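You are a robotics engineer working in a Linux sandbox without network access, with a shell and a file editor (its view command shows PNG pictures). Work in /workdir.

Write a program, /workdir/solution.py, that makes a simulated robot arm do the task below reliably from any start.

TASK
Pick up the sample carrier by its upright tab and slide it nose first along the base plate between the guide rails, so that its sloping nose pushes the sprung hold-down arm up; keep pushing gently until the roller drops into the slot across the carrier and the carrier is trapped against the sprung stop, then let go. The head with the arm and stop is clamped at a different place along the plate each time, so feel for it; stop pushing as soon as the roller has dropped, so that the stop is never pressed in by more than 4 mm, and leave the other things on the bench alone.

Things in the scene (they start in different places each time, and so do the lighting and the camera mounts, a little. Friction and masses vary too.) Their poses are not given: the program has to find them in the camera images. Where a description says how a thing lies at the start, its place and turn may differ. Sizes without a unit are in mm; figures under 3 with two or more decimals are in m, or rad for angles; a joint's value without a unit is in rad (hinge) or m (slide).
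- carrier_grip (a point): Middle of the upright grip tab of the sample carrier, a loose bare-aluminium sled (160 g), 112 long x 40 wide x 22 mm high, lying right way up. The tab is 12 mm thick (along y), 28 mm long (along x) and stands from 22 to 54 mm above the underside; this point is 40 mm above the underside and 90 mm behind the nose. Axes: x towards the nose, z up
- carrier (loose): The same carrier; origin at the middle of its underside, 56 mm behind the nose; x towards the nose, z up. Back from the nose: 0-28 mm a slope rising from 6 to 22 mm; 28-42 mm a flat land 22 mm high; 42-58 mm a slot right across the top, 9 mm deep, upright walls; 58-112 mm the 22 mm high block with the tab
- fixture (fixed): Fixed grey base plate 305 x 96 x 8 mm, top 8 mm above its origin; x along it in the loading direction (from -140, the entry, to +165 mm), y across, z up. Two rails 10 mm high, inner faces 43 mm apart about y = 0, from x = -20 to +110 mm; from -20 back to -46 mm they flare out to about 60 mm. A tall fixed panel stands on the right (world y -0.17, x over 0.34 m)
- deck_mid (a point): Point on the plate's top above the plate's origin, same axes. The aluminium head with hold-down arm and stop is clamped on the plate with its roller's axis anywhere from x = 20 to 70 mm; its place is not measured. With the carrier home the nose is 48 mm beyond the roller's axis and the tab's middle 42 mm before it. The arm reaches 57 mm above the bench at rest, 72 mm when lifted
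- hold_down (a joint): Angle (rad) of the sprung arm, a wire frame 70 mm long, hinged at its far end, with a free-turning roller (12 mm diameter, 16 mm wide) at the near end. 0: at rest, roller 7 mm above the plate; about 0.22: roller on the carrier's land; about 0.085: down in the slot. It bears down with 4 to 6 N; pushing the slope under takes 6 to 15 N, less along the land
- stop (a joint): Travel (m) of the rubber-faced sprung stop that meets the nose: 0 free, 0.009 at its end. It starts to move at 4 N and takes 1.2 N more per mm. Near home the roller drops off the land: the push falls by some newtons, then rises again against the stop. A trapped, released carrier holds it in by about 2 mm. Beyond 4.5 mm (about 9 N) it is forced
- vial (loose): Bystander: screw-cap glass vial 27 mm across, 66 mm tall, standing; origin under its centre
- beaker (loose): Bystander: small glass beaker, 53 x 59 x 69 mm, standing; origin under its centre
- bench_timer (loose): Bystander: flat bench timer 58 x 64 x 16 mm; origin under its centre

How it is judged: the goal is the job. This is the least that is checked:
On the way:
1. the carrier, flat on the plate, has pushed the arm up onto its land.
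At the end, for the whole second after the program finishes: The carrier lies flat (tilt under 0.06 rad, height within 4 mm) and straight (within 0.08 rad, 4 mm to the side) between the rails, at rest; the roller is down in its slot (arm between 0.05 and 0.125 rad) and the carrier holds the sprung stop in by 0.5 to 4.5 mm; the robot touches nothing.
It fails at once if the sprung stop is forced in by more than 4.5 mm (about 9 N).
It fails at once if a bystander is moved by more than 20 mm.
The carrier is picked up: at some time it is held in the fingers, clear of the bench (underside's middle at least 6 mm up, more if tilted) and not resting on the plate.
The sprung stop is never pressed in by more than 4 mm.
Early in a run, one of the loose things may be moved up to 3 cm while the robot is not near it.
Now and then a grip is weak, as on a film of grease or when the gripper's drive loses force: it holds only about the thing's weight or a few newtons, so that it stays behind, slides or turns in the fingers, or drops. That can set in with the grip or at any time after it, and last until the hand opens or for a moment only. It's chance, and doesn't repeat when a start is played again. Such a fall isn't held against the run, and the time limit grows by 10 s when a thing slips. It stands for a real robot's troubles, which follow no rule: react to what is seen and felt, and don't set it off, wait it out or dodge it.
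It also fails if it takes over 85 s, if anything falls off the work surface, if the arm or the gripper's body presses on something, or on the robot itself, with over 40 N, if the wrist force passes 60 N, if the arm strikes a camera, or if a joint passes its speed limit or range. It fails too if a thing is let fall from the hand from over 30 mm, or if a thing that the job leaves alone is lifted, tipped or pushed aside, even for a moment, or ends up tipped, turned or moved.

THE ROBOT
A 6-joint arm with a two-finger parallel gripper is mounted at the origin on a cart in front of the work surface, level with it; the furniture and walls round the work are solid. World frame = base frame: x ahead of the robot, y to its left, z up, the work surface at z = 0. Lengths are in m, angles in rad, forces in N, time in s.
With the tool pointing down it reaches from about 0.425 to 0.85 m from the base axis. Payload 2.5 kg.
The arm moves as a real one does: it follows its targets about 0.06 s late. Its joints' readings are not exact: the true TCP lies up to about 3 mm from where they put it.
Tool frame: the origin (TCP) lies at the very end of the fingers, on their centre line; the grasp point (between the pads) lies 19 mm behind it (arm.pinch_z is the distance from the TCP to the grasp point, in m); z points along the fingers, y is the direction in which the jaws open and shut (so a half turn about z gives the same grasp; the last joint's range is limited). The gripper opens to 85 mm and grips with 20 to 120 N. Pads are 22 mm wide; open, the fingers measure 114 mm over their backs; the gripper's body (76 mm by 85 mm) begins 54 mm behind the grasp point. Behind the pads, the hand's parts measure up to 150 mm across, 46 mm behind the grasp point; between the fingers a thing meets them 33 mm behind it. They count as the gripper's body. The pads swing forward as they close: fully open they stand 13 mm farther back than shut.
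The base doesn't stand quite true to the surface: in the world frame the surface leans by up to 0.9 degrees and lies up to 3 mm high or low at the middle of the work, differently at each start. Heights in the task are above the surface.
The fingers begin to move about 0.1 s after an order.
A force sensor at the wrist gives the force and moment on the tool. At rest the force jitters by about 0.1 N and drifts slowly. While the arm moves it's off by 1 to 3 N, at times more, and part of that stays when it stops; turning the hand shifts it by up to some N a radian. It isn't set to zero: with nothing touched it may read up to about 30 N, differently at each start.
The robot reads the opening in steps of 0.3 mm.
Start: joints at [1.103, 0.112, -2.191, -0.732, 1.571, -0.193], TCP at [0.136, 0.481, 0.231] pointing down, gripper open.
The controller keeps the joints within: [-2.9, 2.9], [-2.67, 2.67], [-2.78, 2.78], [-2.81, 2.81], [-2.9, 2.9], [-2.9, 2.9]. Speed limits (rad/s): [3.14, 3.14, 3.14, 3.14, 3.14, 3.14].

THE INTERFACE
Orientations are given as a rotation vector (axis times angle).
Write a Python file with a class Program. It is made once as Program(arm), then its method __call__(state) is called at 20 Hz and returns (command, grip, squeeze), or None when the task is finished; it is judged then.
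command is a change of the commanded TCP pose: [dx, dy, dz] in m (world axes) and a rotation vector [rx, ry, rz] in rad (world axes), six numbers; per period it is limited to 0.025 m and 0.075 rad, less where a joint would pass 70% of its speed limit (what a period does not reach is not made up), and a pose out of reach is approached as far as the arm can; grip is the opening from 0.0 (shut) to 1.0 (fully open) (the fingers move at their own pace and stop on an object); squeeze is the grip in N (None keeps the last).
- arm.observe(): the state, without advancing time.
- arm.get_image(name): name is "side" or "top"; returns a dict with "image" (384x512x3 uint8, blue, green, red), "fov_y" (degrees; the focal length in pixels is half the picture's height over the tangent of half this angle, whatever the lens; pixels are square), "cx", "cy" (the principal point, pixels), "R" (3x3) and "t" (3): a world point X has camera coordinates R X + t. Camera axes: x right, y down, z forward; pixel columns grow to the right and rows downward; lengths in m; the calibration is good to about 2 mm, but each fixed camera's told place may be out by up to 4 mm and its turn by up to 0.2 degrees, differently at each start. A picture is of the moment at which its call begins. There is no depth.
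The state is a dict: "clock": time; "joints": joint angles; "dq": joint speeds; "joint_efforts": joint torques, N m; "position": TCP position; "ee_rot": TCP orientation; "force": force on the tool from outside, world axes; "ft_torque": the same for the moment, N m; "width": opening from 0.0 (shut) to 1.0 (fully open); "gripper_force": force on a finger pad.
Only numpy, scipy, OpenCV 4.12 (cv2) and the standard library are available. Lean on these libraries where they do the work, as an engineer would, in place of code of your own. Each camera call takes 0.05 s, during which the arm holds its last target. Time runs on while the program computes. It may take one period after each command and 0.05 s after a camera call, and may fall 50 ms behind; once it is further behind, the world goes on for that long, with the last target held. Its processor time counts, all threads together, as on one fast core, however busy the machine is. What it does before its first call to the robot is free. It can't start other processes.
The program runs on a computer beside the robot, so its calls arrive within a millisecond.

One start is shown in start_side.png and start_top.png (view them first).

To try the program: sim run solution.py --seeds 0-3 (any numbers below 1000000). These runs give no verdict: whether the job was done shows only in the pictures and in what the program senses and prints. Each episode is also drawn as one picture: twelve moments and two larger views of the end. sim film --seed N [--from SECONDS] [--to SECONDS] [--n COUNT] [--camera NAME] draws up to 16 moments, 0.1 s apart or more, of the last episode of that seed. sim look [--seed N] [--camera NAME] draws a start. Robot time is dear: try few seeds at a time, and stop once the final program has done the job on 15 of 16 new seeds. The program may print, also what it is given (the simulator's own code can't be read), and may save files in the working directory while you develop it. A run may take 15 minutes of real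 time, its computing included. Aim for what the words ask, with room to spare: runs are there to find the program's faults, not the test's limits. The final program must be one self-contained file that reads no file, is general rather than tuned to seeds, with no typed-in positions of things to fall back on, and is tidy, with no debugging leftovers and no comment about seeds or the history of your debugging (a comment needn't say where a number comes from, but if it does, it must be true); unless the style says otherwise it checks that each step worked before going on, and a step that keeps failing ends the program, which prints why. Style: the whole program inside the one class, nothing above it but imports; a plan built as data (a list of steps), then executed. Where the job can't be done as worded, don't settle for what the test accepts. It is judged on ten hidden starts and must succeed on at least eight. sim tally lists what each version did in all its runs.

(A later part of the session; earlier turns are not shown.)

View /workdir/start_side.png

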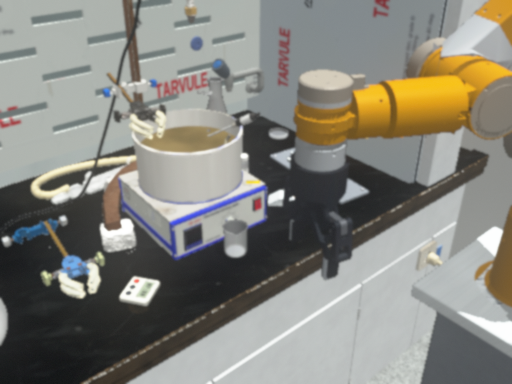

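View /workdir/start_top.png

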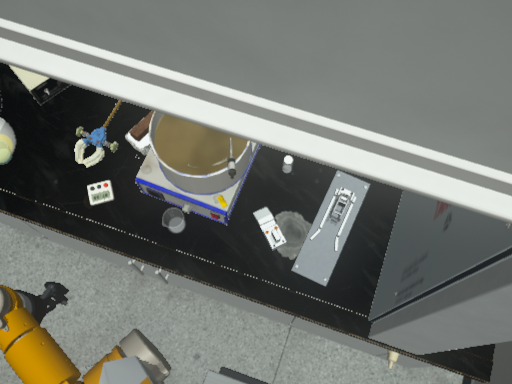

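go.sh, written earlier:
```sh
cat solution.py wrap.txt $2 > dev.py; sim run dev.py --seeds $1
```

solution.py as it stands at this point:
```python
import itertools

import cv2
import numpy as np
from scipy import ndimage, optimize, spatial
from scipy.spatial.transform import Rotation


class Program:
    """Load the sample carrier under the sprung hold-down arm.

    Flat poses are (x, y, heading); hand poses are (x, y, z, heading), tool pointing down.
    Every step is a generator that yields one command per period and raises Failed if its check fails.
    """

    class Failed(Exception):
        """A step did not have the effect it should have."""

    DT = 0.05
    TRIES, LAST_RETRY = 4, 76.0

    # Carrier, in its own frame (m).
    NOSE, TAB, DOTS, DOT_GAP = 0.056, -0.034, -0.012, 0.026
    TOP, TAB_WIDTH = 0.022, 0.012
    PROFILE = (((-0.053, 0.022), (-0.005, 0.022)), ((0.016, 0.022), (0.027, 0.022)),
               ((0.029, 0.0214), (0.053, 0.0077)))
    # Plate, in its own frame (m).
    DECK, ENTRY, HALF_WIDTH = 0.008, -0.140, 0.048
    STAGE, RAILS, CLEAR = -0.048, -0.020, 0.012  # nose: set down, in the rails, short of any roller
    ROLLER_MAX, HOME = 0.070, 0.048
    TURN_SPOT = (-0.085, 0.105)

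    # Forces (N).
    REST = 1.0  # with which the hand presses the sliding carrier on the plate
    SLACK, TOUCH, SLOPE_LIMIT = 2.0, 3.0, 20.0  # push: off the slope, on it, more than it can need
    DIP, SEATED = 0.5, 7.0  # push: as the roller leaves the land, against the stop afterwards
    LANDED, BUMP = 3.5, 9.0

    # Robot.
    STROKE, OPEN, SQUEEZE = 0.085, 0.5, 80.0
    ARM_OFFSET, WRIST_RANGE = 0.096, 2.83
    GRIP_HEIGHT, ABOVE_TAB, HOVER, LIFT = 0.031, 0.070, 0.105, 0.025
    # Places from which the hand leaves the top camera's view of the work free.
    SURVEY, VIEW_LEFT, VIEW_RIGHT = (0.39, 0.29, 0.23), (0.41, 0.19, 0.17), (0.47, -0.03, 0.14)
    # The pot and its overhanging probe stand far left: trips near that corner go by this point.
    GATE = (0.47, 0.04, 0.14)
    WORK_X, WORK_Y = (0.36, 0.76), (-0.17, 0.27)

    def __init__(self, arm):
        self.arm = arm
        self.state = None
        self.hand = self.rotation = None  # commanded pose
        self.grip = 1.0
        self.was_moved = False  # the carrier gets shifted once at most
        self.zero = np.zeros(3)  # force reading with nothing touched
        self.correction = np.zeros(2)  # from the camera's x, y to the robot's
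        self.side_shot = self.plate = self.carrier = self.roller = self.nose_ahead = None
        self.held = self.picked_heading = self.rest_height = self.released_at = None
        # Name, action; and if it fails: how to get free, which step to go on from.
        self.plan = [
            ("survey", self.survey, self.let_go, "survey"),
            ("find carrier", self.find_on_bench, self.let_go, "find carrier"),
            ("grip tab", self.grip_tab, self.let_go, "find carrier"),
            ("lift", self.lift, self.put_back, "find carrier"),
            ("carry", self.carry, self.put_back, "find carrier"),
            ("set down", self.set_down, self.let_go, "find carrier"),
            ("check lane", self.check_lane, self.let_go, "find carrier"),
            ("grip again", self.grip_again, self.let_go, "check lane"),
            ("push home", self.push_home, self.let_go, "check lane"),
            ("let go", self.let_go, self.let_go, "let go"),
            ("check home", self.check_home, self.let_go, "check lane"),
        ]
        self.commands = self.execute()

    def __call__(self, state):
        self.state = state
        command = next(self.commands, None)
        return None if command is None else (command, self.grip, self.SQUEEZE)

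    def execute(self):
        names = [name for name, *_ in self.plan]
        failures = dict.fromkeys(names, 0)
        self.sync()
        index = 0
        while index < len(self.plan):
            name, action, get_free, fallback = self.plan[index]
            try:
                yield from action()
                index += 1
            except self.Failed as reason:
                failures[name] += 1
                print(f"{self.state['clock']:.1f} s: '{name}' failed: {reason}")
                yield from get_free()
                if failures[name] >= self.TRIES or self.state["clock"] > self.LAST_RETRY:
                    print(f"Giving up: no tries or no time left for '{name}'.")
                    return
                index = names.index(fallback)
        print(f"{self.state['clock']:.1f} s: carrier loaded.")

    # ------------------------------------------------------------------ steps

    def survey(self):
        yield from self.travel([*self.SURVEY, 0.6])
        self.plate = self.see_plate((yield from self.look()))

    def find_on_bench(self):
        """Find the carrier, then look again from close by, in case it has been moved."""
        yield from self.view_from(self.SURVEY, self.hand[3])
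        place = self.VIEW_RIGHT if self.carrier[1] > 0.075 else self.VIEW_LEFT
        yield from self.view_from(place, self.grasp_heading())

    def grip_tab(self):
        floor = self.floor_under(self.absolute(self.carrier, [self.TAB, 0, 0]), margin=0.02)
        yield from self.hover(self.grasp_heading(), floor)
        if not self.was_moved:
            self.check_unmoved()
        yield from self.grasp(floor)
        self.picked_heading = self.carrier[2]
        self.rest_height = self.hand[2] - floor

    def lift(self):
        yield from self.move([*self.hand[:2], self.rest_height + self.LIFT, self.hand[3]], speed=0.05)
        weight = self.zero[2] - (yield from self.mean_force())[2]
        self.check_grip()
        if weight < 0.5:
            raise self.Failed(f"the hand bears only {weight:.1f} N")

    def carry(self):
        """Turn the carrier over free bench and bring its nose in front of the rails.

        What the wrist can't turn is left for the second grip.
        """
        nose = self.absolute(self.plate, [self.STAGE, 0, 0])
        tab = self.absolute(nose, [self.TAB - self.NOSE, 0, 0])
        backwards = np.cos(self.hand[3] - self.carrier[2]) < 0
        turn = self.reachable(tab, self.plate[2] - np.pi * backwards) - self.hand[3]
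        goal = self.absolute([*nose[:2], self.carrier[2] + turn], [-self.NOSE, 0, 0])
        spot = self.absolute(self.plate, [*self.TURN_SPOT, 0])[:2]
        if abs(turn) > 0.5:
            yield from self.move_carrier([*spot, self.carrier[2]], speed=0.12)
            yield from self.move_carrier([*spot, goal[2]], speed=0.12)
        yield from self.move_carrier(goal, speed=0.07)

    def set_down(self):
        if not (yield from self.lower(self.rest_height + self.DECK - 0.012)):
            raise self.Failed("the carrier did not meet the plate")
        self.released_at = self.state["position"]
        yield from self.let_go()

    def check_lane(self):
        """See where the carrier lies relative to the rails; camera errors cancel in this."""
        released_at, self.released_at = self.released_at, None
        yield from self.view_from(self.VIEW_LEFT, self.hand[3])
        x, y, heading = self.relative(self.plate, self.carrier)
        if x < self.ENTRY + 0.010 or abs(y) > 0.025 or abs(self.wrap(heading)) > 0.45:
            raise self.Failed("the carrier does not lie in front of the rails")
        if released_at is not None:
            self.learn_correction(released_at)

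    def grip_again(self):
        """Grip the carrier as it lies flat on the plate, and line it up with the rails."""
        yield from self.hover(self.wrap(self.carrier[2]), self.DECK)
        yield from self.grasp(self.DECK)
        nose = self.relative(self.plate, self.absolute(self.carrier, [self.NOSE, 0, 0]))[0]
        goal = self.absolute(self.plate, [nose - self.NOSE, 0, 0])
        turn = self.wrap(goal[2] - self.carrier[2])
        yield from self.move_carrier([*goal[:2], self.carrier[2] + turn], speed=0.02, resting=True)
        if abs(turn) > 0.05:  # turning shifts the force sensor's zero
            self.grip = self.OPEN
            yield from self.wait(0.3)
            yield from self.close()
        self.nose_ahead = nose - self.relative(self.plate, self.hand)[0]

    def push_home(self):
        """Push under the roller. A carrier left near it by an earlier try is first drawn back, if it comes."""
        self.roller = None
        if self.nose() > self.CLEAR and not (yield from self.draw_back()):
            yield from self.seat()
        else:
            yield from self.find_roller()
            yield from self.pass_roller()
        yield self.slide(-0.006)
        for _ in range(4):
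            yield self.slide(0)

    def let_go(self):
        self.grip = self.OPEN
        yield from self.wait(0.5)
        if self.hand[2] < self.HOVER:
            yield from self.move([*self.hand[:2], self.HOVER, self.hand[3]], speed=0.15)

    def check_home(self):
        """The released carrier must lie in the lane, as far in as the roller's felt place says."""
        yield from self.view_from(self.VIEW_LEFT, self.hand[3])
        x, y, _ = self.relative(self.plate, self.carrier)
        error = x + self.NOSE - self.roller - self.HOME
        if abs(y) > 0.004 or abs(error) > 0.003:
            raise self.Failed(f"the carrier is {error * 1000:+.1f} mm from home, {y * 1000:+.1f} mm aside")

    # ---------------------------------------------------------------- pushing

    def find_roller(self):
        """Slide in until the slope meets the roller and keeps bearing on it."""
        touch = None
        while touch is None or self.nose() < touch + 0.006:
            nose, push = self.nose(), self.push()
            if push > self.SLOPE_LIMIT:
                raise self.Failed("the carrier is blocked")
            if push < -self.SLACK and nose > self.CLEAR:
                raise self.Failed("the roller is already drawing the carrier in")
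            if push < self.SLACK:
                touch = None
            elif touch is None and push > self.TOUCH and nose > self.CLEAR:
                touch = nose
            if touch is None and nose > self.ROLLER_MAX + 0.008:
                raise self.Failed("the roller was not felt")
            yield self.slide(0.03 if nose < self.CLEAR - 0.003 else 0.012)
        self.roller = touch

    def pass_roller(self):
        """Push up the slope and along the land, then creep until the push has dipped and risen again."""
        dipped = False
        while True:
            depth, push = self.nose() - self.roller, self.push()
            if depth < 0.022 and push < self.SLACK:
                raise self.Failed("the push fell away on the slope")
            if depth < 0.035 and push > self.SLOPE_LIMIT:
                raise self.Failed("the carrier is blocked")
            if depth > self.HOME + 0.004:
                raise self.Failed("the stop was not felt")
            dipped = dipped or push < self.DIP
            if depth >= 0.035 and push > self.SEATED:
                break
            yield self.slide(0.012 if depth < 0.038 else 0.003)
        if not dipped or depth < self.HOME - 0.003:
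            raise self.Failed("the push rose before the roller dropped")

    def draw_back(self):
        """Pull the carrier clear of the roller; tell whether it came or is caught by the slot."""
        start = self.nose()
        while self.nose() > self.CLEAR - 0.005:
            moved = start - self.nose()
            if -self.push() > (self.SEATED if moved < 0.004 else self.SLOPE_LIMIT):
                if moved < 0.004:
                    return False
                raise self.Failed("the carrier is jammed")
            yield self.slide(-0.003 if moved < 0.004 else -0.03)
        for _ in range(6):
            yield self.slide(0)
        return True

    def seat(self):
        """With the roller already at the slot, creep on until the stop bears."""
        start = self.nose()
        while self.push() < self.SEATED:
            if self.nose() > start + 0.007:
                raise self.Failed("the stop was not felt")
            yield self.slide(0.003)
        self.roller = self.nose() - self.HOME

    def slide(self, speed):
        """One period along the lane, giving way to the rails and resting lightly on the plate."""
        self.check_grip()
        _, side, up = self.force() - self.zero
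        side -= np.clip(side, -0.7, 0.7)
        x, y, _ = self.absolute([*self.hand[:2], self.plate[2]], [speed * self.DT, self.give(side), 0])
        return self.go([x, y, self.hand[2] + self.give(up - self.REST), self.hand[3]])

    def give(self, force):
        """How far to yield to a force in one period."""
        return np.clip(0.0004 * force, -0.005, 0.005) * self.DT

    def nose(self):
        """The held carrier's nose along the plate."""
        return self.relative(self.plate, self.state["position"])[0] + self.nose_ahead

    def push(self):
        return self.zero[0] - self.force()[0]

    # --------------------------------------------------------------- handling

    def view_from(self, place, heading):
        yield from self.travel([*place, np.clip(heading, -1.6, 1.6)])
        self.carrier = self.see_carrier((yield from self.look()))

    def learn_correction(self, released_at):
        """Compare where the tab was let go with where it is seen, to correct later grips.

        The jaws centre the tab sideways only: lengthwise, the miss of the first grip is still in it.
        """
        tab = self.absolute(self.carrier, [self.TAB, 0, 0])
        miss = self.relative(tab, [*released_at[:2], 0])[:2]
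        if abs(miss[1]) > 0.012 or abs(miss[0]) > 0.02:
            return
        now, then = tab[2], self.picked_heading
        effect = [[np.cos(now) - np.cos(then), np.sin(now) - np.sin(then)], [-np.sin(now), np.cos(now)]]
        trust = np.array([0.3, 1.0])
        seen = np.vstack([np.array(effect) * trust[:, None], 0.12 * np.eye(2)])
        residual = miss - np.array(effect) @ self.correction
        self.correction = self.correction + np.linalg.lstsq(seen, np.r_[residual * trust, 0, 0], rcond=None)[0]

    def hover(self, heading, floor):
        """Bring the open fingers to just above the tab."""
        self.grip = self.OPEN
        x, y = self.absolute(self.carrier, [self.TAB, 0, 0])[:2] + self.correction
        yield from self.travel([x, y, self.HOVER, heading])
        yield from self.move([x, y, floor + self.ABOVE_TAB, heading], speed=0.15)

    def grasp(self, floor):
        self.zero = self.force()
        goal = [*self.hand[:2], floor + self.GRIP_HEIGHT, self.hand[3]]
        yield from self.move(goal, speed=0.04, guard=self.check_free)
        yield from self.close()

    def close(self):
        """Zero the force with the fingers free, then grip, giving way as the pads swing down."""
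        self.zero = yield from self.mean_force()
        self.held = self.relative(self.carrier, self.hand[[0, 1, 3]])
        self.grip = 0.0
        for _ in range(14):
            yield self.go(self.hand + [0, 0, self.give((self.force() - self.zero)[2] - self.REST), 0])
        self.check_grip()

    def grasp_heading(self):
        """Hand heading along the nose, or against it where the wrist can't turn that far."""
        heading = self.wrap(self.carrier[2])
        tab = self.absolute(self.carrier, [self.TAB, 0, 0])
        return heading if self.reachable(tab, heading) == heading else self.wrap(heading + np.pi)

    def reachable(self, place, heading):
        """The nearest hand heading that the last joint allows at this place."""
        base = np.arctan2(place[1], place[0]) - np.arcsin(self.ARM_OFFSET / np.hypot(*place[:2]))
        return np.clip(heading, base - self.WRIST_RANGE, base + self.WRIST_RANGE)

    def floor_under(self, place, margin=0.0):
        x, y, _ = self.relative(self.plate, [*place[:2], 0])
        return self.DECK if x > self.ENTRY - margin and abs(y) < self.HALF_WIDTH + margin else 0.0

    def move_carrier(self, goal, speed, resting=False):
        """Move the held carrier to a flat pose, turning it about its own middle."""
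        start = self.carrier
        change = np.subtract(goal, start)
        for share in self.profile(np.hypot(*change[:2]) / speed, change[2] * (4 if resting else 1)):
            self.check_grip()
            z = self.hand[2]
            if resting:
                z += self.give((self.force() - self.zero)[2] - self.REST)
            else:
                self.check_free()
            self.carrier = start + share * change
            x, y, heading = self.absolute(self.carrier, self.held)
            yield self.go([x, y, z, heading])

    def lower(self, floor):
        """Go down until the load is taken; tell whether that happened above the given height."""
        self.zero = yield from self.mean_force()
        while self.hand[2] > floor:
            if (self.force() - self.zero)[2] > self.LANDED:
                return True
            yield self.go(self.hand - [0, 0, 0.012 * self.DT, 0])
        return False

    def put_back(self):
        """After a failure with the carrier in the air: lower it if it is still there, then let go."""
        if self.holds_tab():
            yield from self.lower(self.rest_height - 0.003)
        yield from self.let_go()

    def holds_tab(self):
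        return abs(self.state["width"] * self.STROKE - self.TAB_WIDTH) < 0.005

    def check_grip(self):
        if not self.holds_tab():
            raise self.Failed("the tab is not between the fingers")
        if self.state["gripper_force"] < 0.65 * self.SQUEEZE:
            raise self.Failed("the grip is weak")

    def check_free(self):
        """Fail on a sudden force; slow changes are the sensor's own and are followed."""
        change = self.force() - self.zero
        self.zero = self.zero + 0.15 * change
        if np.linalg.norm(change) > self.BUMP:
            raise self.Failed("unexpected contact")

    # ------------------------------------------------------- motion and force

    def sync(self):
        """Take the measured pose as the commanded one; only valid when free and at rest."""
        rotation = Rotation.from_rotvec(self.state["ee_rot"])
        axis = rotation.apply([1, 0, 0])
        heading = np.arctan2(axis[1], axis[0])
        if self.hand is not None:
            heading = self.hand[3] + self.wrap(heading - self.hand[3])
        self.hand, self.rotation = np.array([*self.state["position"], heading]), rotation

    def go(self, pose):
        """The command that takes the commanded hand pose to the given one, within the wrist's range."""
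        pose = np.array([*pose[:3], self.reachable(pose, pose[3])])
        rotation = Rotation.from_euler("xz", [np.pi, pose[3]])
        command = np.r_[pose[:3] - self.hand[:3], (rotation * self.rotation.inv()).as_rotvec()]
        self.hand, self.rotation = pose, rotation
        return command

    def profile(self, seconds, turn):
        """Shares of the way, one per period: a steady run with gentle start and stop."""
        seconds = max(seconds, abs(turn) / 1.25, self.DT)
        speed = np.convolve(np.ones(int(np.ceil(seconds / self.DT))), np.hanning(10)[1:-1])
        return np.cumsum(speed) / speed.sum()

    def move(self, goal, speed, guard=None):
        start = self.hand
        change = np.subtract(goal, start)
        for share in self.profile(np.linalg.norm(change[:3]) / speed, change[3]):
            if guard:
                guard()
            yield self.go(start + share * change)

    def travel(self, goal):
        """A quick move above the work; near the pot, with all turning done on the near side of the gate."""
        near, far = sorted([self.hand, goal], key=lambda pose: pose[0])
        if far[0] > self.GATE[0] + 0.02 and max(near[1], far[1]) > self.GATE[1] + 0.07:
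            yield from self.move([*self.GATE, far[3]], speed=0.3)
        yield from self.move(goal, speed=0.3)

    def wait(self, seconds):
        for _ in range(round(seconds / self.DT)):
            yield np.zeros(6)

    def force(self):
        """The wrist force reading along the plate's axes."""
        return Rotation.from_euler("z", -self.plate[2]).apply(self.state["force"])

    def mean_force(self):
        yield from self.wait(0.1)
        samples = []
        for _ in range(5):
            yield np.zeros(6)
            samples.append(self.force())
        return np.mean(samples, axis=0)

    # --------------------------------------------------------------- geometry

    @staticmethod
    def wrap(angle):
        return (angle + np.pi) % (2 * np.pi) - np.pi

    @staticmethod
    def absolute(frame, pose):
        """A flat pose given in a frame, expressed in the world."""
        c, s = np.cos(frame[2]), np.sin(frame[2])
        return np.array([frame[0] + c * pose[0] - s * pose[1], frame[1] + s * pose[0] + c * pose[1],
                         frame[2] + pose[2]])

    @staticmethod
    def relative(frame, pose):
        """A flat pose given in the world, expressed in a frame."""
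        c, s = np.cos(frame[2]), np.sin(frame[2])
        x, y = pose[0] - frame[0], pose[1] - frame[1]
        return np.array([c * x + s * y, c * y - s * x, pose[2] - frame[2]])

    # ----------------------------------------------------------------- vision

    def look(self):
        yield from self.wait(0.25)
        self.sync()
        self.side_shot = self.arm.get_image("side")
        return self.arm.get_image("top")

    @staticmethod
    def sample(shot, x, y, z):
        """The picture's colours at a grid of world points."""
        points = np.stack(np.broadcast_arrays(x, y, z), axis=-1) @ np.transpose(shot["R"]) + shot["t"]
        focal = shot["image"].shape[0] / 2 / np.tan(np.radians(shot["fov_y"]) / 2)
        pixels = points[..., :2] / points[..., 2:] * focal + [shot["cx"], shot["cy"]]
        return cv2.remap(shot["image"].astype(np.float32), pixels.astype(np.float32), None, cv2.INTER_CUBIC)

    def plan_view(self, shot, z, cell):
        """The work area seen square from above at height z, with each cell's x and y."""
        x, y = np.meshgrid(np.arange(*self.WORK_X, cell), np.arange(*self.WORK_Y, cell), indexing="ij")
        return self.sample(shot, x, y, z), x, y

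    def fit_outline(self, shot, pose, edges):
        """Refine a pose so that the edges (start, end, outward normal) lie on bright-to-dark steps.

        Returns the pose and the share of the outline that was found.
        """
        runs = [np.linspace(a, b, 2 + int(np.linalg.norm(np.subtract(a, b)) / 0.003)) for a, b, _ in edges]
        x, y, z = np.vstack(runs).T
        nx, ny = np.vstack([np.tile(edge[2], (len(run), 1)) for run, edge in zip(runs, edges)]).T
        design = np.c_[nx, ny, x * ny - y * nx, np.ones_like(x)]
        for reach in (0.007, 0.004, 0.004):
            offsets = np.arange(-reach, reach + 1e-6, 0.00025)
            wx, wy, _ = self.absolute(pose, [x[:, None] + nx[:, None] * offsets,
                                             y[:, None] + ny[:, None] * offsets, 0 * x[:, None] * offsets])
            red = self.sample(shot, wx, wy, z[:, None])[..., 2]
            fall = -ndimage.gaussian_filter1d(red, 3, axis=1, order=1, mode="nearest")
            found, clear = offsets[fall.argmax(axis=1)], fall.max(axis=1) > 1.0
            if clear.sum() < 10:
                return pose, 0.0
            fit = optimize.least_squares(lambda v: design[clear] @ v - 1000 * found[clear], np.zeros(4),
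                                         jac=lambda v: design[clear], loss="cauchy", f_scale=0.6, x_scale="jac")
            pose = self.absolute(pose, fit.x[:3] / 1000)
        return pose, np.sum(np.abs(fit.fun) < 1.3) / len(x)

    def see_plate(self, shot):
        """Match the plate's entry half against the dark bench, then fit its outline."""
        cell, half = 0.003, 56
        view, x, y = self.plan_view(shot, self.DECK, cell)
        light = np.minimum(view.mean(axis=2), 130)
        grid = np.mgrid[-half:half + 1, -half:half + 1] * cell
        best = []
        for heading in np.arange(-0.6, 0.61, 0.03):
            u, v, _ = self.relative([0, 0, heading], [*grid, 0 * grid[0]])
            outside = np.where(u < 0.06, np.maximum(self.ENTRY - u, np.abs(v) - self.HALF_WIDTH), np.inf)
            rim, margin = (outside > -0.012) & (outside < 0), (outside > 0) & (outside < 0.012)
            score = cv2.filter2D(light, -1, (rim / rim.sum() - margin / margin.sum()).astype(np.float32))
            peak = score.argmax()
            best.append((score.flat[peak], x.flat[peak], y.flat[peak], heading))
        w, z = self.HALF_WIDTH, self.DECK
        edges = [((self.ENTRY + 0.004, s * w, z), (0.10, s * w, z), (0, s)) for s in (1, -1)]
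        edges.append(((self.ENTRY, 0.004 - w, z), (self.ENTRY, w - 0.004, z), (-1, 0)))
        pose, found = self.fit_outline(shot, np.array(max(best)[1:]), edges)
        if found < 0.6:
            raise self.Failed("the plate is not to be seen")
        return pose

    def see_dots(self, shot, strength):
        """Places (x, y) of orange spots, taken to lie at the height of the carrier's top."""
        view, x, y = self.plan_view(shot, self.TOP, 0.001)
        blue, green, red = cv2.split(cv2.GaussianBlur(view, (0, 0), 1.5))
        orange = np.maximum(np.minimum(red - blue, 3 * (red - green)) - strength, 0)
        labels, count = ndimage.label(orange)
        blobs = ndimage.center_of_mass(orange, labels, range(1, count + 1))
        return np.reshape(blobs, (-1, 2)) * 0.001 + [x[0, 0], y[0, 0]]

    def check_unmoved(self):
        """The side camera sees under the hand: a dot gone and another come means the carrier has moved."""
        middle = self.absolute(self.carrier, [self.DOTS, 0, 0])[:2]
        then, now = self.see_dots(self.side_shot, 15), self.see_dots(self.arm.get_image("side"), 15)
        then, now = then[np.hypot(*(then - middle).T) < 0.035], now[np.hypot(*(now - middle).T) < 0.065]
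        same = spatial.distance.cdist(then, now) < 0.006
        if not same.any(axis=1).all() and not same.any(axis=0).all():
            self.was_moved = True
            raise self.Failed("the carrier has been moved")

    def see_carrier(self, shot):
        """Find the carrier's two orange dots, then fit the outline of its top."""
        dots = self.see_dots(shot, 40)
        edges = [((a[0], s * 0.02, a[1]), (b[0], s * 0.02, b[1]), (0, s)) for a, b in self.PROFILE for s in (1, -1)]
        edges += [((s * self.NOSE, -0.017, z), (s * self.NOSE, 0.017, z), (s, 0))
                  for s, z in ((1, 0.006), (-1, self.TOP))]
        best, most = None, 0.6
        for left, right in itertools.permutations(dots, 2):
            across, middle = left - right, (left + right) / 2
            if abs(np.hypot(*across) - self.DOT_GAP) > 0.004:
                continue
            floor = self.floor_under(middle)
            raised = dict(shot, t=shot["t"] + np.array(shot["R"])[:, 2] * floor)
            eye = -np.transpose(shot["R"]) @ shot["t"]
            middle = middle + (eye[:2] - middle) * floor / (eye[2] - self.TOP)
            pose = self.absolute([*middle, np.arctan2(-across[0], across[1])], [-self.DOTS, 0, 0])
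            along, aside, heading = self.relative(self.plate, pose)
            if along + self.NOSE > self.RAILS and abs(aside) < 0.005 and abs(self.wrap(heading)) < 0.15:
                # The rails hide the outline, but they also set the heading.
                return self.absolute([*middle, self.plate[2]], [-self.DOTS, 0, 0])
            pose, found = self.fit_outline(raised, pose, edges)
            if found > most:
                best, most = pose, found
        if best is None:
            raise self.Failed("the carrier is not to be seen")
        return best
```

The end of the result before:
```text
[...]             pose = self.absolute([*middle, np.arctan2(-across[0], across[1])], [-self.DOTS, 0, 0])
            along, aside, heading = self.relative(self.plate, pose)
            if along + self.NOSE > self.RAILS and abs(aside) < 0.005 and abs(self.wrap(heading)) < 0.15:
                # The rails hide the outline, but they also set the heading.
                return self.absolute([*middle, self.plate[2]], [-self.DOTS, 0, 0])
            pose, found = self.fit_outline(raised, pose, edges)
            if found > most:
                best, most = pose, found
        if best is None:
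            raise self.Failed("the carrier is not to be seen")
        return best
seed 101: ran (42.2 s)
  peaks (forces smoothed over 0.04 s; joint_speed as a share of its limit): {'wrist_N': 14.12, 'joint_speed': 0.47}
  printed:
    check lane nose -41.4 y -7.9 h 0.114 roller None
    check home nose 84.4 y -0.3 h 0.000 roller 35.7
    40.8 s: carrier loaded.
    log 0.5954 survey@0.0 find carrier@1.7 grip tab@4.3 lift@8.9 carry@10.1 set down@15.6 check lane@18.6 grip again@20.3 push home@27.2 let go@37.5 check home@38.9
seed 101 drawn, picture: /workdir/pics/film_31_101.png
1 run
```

```bash
cd /workdir; python3 - <<'E'
s=open('solution.py').read()
def rep(a,b):
    global s
    assert s.count(a)==1,a; s=s.replace(a,b)
rep("        if abs(turn) > 0.5:\n","        beside_rails = self.relative(self.plate, self.carrier)[0] > self.TURN_SPOT[0]\n        if abs(turn) > 0.5 or beside_rails:\n")
a=s.index("        effect = [[");b=s.index("    def hover")
s=s[:a]+'''        effect = np.array([[np.cos(now) - np.cos(then), np.sin(now) - np.sin(then)], [-np.sin(now), np.cos(now)]])
        trust = np.array([0.3, 1.0])  # a slip would show lengthwise
        damped = np.vstack([effect * trust[:, None], 0.12 * np.eye(2)])
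        step = np.linalg.lstsq(damped, np.r_[(miss - effect @ self.correction) * trust, 0, 0], rcond=None)[0]
        self.correction = np.clip(self.correction + step, [-0.007, -0.012], [0.007, 0.012])

'''+s[b:]
rep("    PROFILE = ((","    # Stretches of the top's side edges, as pairs of (x, z): block, land, slope.\n    PROFILE = ((")
rep("    ROLLER_MAX, HOME = 0.070, 0.048\n","    ROLLER_MAX, HOME = 0.070, 0.048  # the roller's farthest place; nose beyond the roller when home\n")
rep("    TURN_SPOT = (-0.085, 0.105)\n","    TURN_SPOT = (-0.085, 0.105)  # beside the entry, where there is room to turn the carrier\n")
rep("    LANDED, BUMP = 3.5, 9.0\n","    LANDED, BUMP = 3.5, 9.0  # load taken when lowering; contact where there should be none\n")
rep('''        yield self.slide(-0.006)
''','''        yield self.slide(-0.006)  # ease off before letting go
''')
rep('''                continue
            floor =''','''                continue
            # On the plate the carrier stands higher: lower the camera by as much, and undo the dots' parallax.
            floor =''')
open('solution.py','w').write(s)
import pickle,glob,numpy as np
from solution import Program as P
for f in glob.glob('d/r*.pkl'):
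    L,I,pl=pickle.load(open(f,'rb'))
    e=max(i for i,l in enumerate(L) if l['step']=='push home');W=L[e-70:e+4]
    x=np.array([P.relative(pl,l['position'])[0] for l in W])*1e3;u=-np.array([l['f'][0] for l in W])
    k=u.argmin();c=[i for i in range(k-2) if u[i]<-.5 and u[i+2]-u[i]>2.5]
    if c and u[k]<-4: print(f,'travel after stop contact %.2f'%(x.max()-x[c[0]]),'pull %.1f peak %.1f'%(u[k],u[k:].max()))
E
sim run solution.py --seeds 200-207
```

```text
d/r0.5954.pkl travel after stop contact 2.77 pull -8.4 peak 7.5
d/r0.6108.pkl travel after stop contact 2.73 pull -9.5 peak 8.7
d/r0.5766.pkl travel after stop contact 2.86 pull -10.2 peak 8.3
d/r0.5976.pkl travel after stop contact 2.68 pull -9.1 peak 8.3
d/r0.5971.pkl travel after stop contact 2.74 pull -9.4 peak 9.3
d/r0.5685.pkl travel after stop contact 2.76 pull -9.0 peak 7.9
d/r0.6067.pkl travel after stop contact 2.77 pull -9.0 peak 8.2
d/r0.5684.pkl travel after stop contact 2.88 pull -9.5 peak 7.2
d/r0.5903.pkl travel after stop contact 2.88 pull -9.4 peak 7.6
d/r0.5765.pkl travel after stop contact 2.81 pull -9.9 peak 7.7
d/r0.5874.pkl travel after stop contact 2.74 pull -13.0 peak 8.2
d/r0.6087.pkl travel after stop contact 2.69 pull -7.9 peak 7.8
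d/r0.5886.pkl travel after stop contact 0.38 pull -8.5 peak 8.6
d/r0.5833.pkl travel after stop contact 2.71 pull -8.8 peak 8.2
seed 200: ran (63.8 s)
  peaks (forces smoothed over 0.04 s; joint_speed as a share of its limit): {'wrist_N': 14.25, 'joint_speed': 0.48}
  printed:
    9.2 s: 'grip tab' failed: the grip is weak
    23.4 s: 'carry' failed: the grip is weak
    62.4 s: carrier loaded.
seed 201: ran (60.75 s)
  peaks (forces smoothed over 0.04 s; joint_speed as a share of its limit): {'wrist_N': 12.27, 'joint_speed': 0.26}
  printed:
    5.8 s: 'grip tab' failed: the carrier has been moved
    14.8 s: 'lift' failed: the tab is not between the fingers
    22.5 s: 'grip tab' failed: the grip is weak
    59.4 s: carrier loaded.
seed 202: ran (39.15 s)
  peaks (forces smoothed over 0.04 s; joint_speed as a share of its limit): {'wrist_N': 14.17, 'joint_speed': 0.28}
  printed:
    37.8 s: carrier loaded.
seed 203: ran (41.15 s)
  peaks (forces smoothed over 0.04 s; joint_speed as a share of its limit): {'wrist_N': 14.32, 'joint_speed': 0.48}
  printed:
    39.8 s: carrier loaded.
seed 204: ran (38.65 s)
  peaks (forces smoothed over 0.04 s; joint_speed as a share of its limit): {'wrist_N': 14.22, 'joint_speed': 0.42}
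  printed:
    37.2 s: carrier loaded.
seed 205: ran (39.25 s, 0.05 s of it while the program computed)
  peaks (forces smoothed over 0.04 s; joint_speed as a share of its limit): {'wrist_N': 14.28, 'joint_speed': 0.42}
  printed:
    37.9 s: carrier loaded.
seed 206: ran (40.1 s)
  peaks (forces smoothed over 0.04 s; joint_speed as a share of its limit): {'wrist_N': 14.14, 'joint_speed': 0.41}
  printed:
    38.7 s: carrier loaded.
seed 207: ran (40.85 s)
  peaks (forces smoothed over 0.04 s; joint_speed as a share of its limit): {'wrist_N': 14.55, 'joint_speed': 0.4}
  printed:
    39.5 s: carrier loaded.
seed 200 drawn, picture: /workdir/pics/film_39_200.png
seed 201 drawn, picture: /workdir/pics/film_39_201.png
seed 202 drawn, picture: /workdir/pics/film_39_202.png
seed 203 drawn, picture: /workdir/pics/film_39_203.png
seed 204 drawn, picture: /workdir/pics/film_39_204.png
seed 205 drawn, picture: /workdir/pics/film_39_205.png
seed 206 drawn, picture: /workdir/pics/film_39_206.png
seed 207 drawn, picture: /workdir/pics/film_39_207.png
8 run
```

View /workdir/pics/film_39_201.png

```bash
cd /workdir; sim run solution.py --seeds 208-215
```

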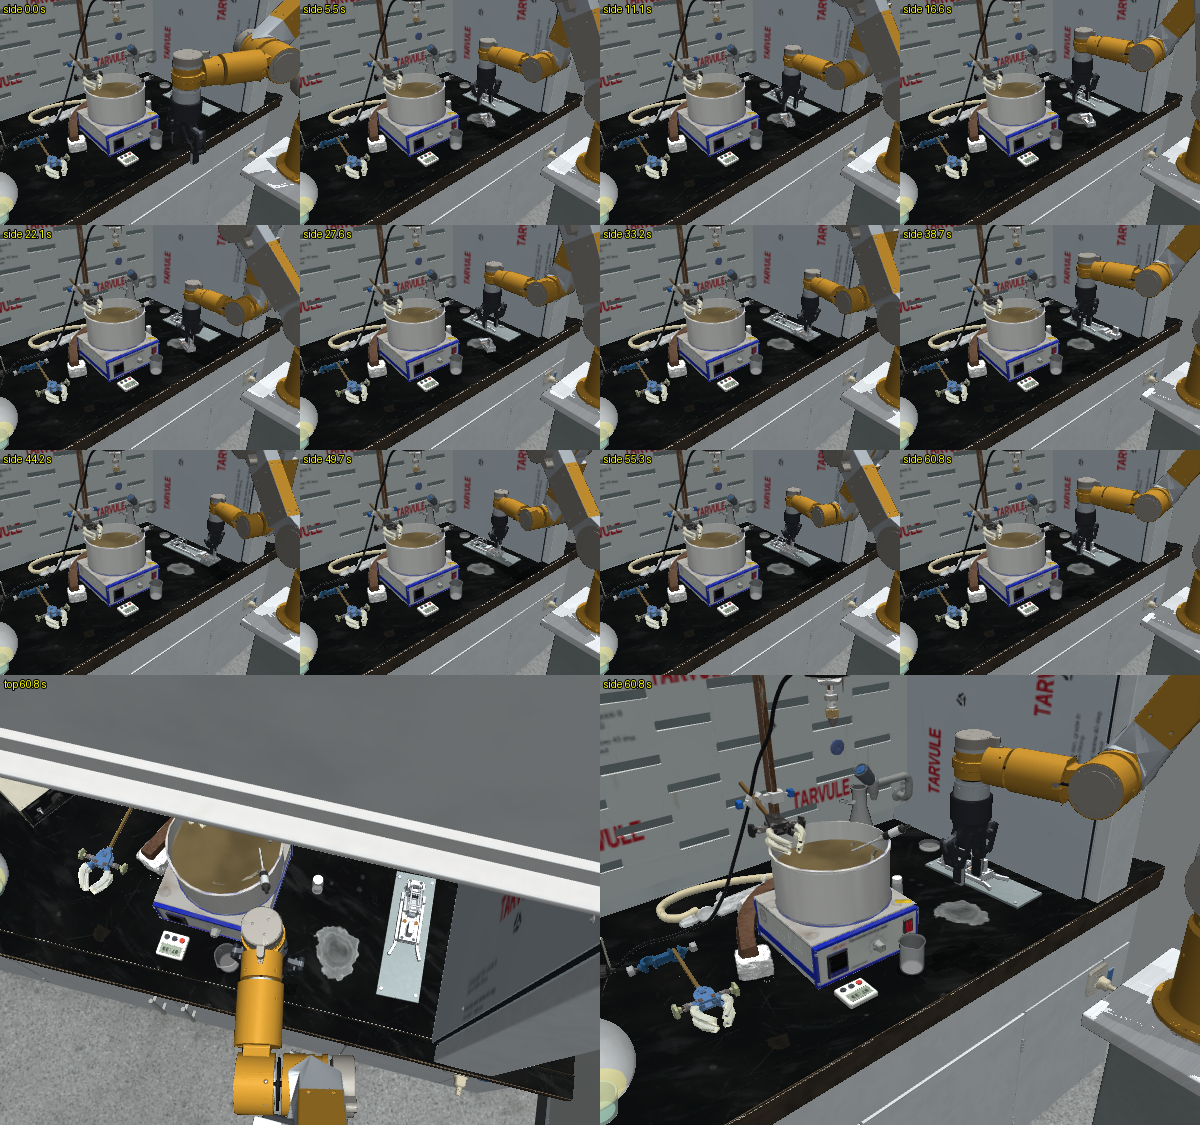

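```text
seed 208: ran (41.61 s, 0.06 s of it while the program computed)
  peaks (forces smoothed over 0.04 s; joint_speed as a share of its limit): {'wrist_N': 13.66, 'joint_speed': 0.42}
  printed:
    40.2 s: carrier loaded.
seed 209: ran (59.6 s, 0.05 s of it while the program computed)
  peaks (forces smoothed over 0.04 s; joint_speed as a share of its limit): {'wrist_N': 12.43, 'joint_speed': 0.26}
  printed:
    6.1 s: 'grip tab' failed: the carrier has been moved
    15.2 s: 'grip tab' failed: the grip is weak
    37.4 s: 'grip again' failed: the grip is weak
    58.2 s: carrier loaded.
seed 210: ran (37.15 s)
  peaks (forces smoothed over 0.04 s; joint_speed as a share of its limit): {'wrist_N': 13.12, 'joint_speed': 0.5}
  printed:
    35.8 s: carrier loaded.
seed 211: ran (42.25 s, 0.05 s of it while the program computed)
  peaks (forces smoothed over 0.04 s; joint_speed as a share of its limit): {'wrist_N': 14.89, 'joint_speed': 0.53}
  printed:
    40.9 s: carrier loaded.
seed 212: ran (45.55 s, 0.05 s of it while the program computed)
  peaks (forces smoothed over 0.04 s; joint_speed as a share of its limit): {'wrist_N': 14.73, 'joint_speed': 0.48}
  printed:
    5.9 s: 'grip tab' failed: the carrier has been moved
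    44.1 s: carrier loaded.
seed 213: ran (37.45 s)
  peaks (forces smoothed over 0.04 s; joint_speed as a share of its limit): {'wrist_N': 13.79, 'joint_speed': 0.3}
  printed:
    36.0 s: carrier loaded.
seed 214: ran (42.25 s)
  peaks (forces smoothed over 0.04 s; joint_speed as a share of its limit): {'wrist_N': 12.79, 'joint_speed': 0.43}
  printed:
    40.9 s: carrier loaded.
seed 215: ran (53.75 s)
  peaks (forces smoothed over 0.04 s; joint_speed as a share of its limit): {'wrist_N': 12.4, 'joint_speed': 0.49}
  printed:
    38.0 s: 'push home' failed: the stop was not felt
    52.4 s: carrier loaded.
seed 208 drawn, picture: /workdir/pics/film_47_208.png
seed 209 drawn, picture: /workdir/pics/film_47_209.png
seed 210 drawn, picture: /workdir/pics/film_47_210.png
seed 211 drawn, picture: /workdir/pics/film_47_211.png
seed 212 drawn, picture: /workdir/pics/film_47_212.png
seed 213 drawn, picture: /workdir/pics/film_47_213.png
seed 214 drawn, picture: /workdir/pics/film_47_214.png
seed 215 drawn, picture: /workdir/pics/film_47_215.png
8 run
```

```bash
cd /workdir; python3 - <<'E'
import cv2,glob,numpy as np
F=sorted(glob.glob('pics/film_39_2*')+glob.glob('pics/film_47_2*'))
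T=[cv2.resize(cv2.imread(f)[830:1020,130:490],None,fx=1.35,fy=1.35,interpolation=cv2.INTER_CUBIC) for f in F]
cv2.imwrite('z.png',np.vstack([np.hstack(T[k*4:k*4+4]) for k in range(4)]))
E
sh go.sh 215; sim tally | tail -20; grep -n "print\|dbg\|seed" solution.py; awk 'length>120' solution.py
```

View /workdir/z.png

```text
seed 215: ran (41.75 s)
  peaks (forces smoothed over 0.04 s; joint_speed as a share of its limit): {'wrist_N': 14.58, 'joint_speed': 0.49}
  printed:
    check lane nose -44.7 y -0.6 h 0.001 roller None
    check home nose 95.1 y 0.0 h 0.000 roller 47.1
    40.4 s: carrier loaded.
    log 0.5956 survey@0.0 find carrier@1.7 grip tab@5.0 lift@9.4 carry@10.7 set down@16.1 check lane@19.1 grip again@20.7 push home@25.5 let go@37.0 check home@38.2
seed 215 drawn, picture: /workdir/pics/film_48_215.png
1 run
version 1, snap.py: 12 runs, on seeds 0-11; peak wrist force 0 N, highest fall 0 mm, largest shift of a thing to be left alone 0 mm
version 2, exp1.py: 1 runs, on seeds 0; peak wrist force 1 N, highest fall 0 mm, largest shift of a thing to be left alone 0 mm
version 3, dev.py: 1 runs, on seeds 0; peak wrist force 16 N, highest fall 0 mm, largest shift of a thing to be left alone 0 mm
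version 4, dev.py: 4 runs, on seeds 1-4; peak wrist force 16 N, highest fall 0 mm, largest shift of a thing to be left alone 0 mm
version 5, dev.py: 3 runs, on seeds 5-7; peak wrist force 17 N, highest fall 6 mm, largest shift of a thing to be left alone 0 mm
version 6, dev.py: 4 runs, on seeds 7-10; peak wrist force 42 N, highest fall 0 mm, largest shift of a thing to be left alone 0 mm
version 7, dev.py: 5 runs, on seeds 9,100-103; peak wrist force 14 N, highest fall 0 mm, largest shift of a thing to be left alone 0 mm
version 8, dev.py: 1 runs, on seeds 101; peak wrist force 14 N, highest fall 0 mm, largest shift of a thing to be left alone 0 mm
version 9, solution.py as it stands: 16 runs, on seeds 200-215; peak wrist force 15 N, highest fall 1 mm, largest shift of a thing to be left alone 0 mm
version 10, dev.py: 1 runs, on seeds 215; peak wrist force 15 N, highest fall 0 mm, largest shift of a thing to be left alone 0 mm
93:                print(f"{self.state['clock']:.1f} s: '{name}' failed: {reason}")
96:                    print(f"Giving up: no tries or no time left for '{name}'.")
99:        print(f"{self.state['clock']:.1f} s: carrier loaded.")
```

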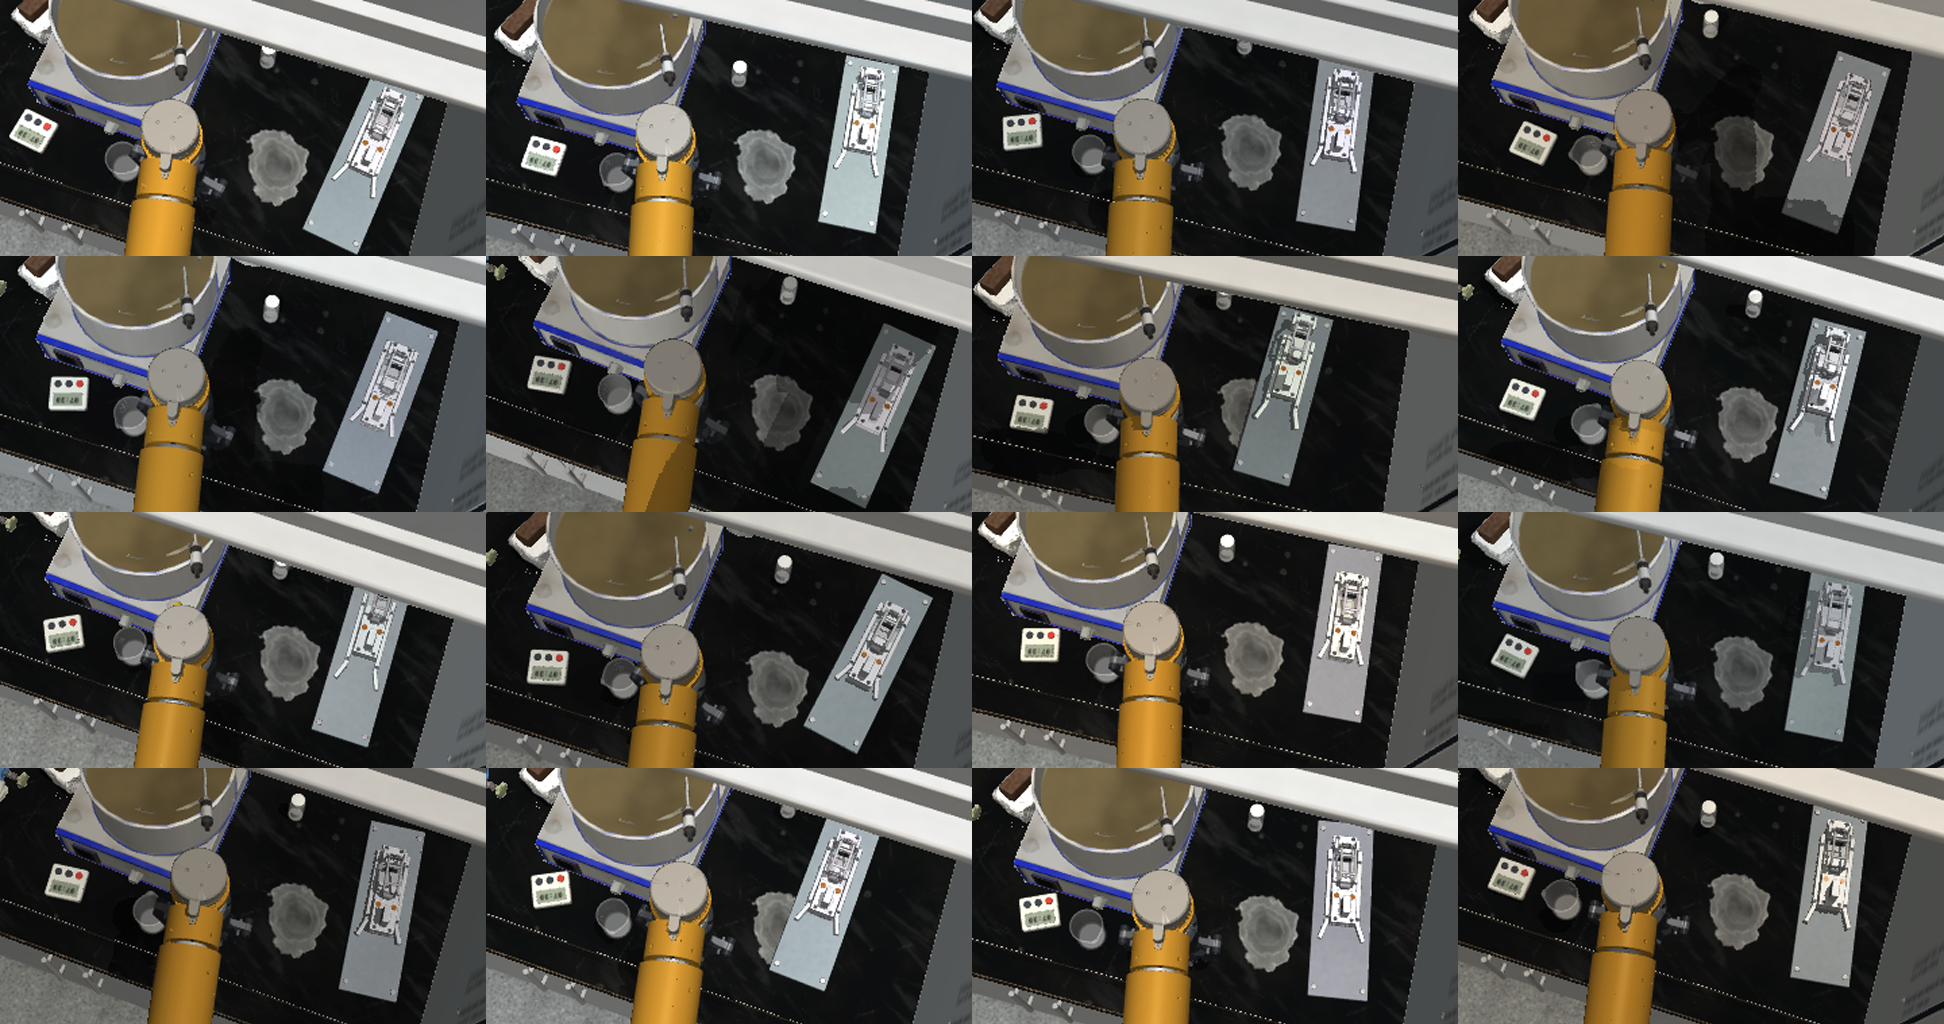

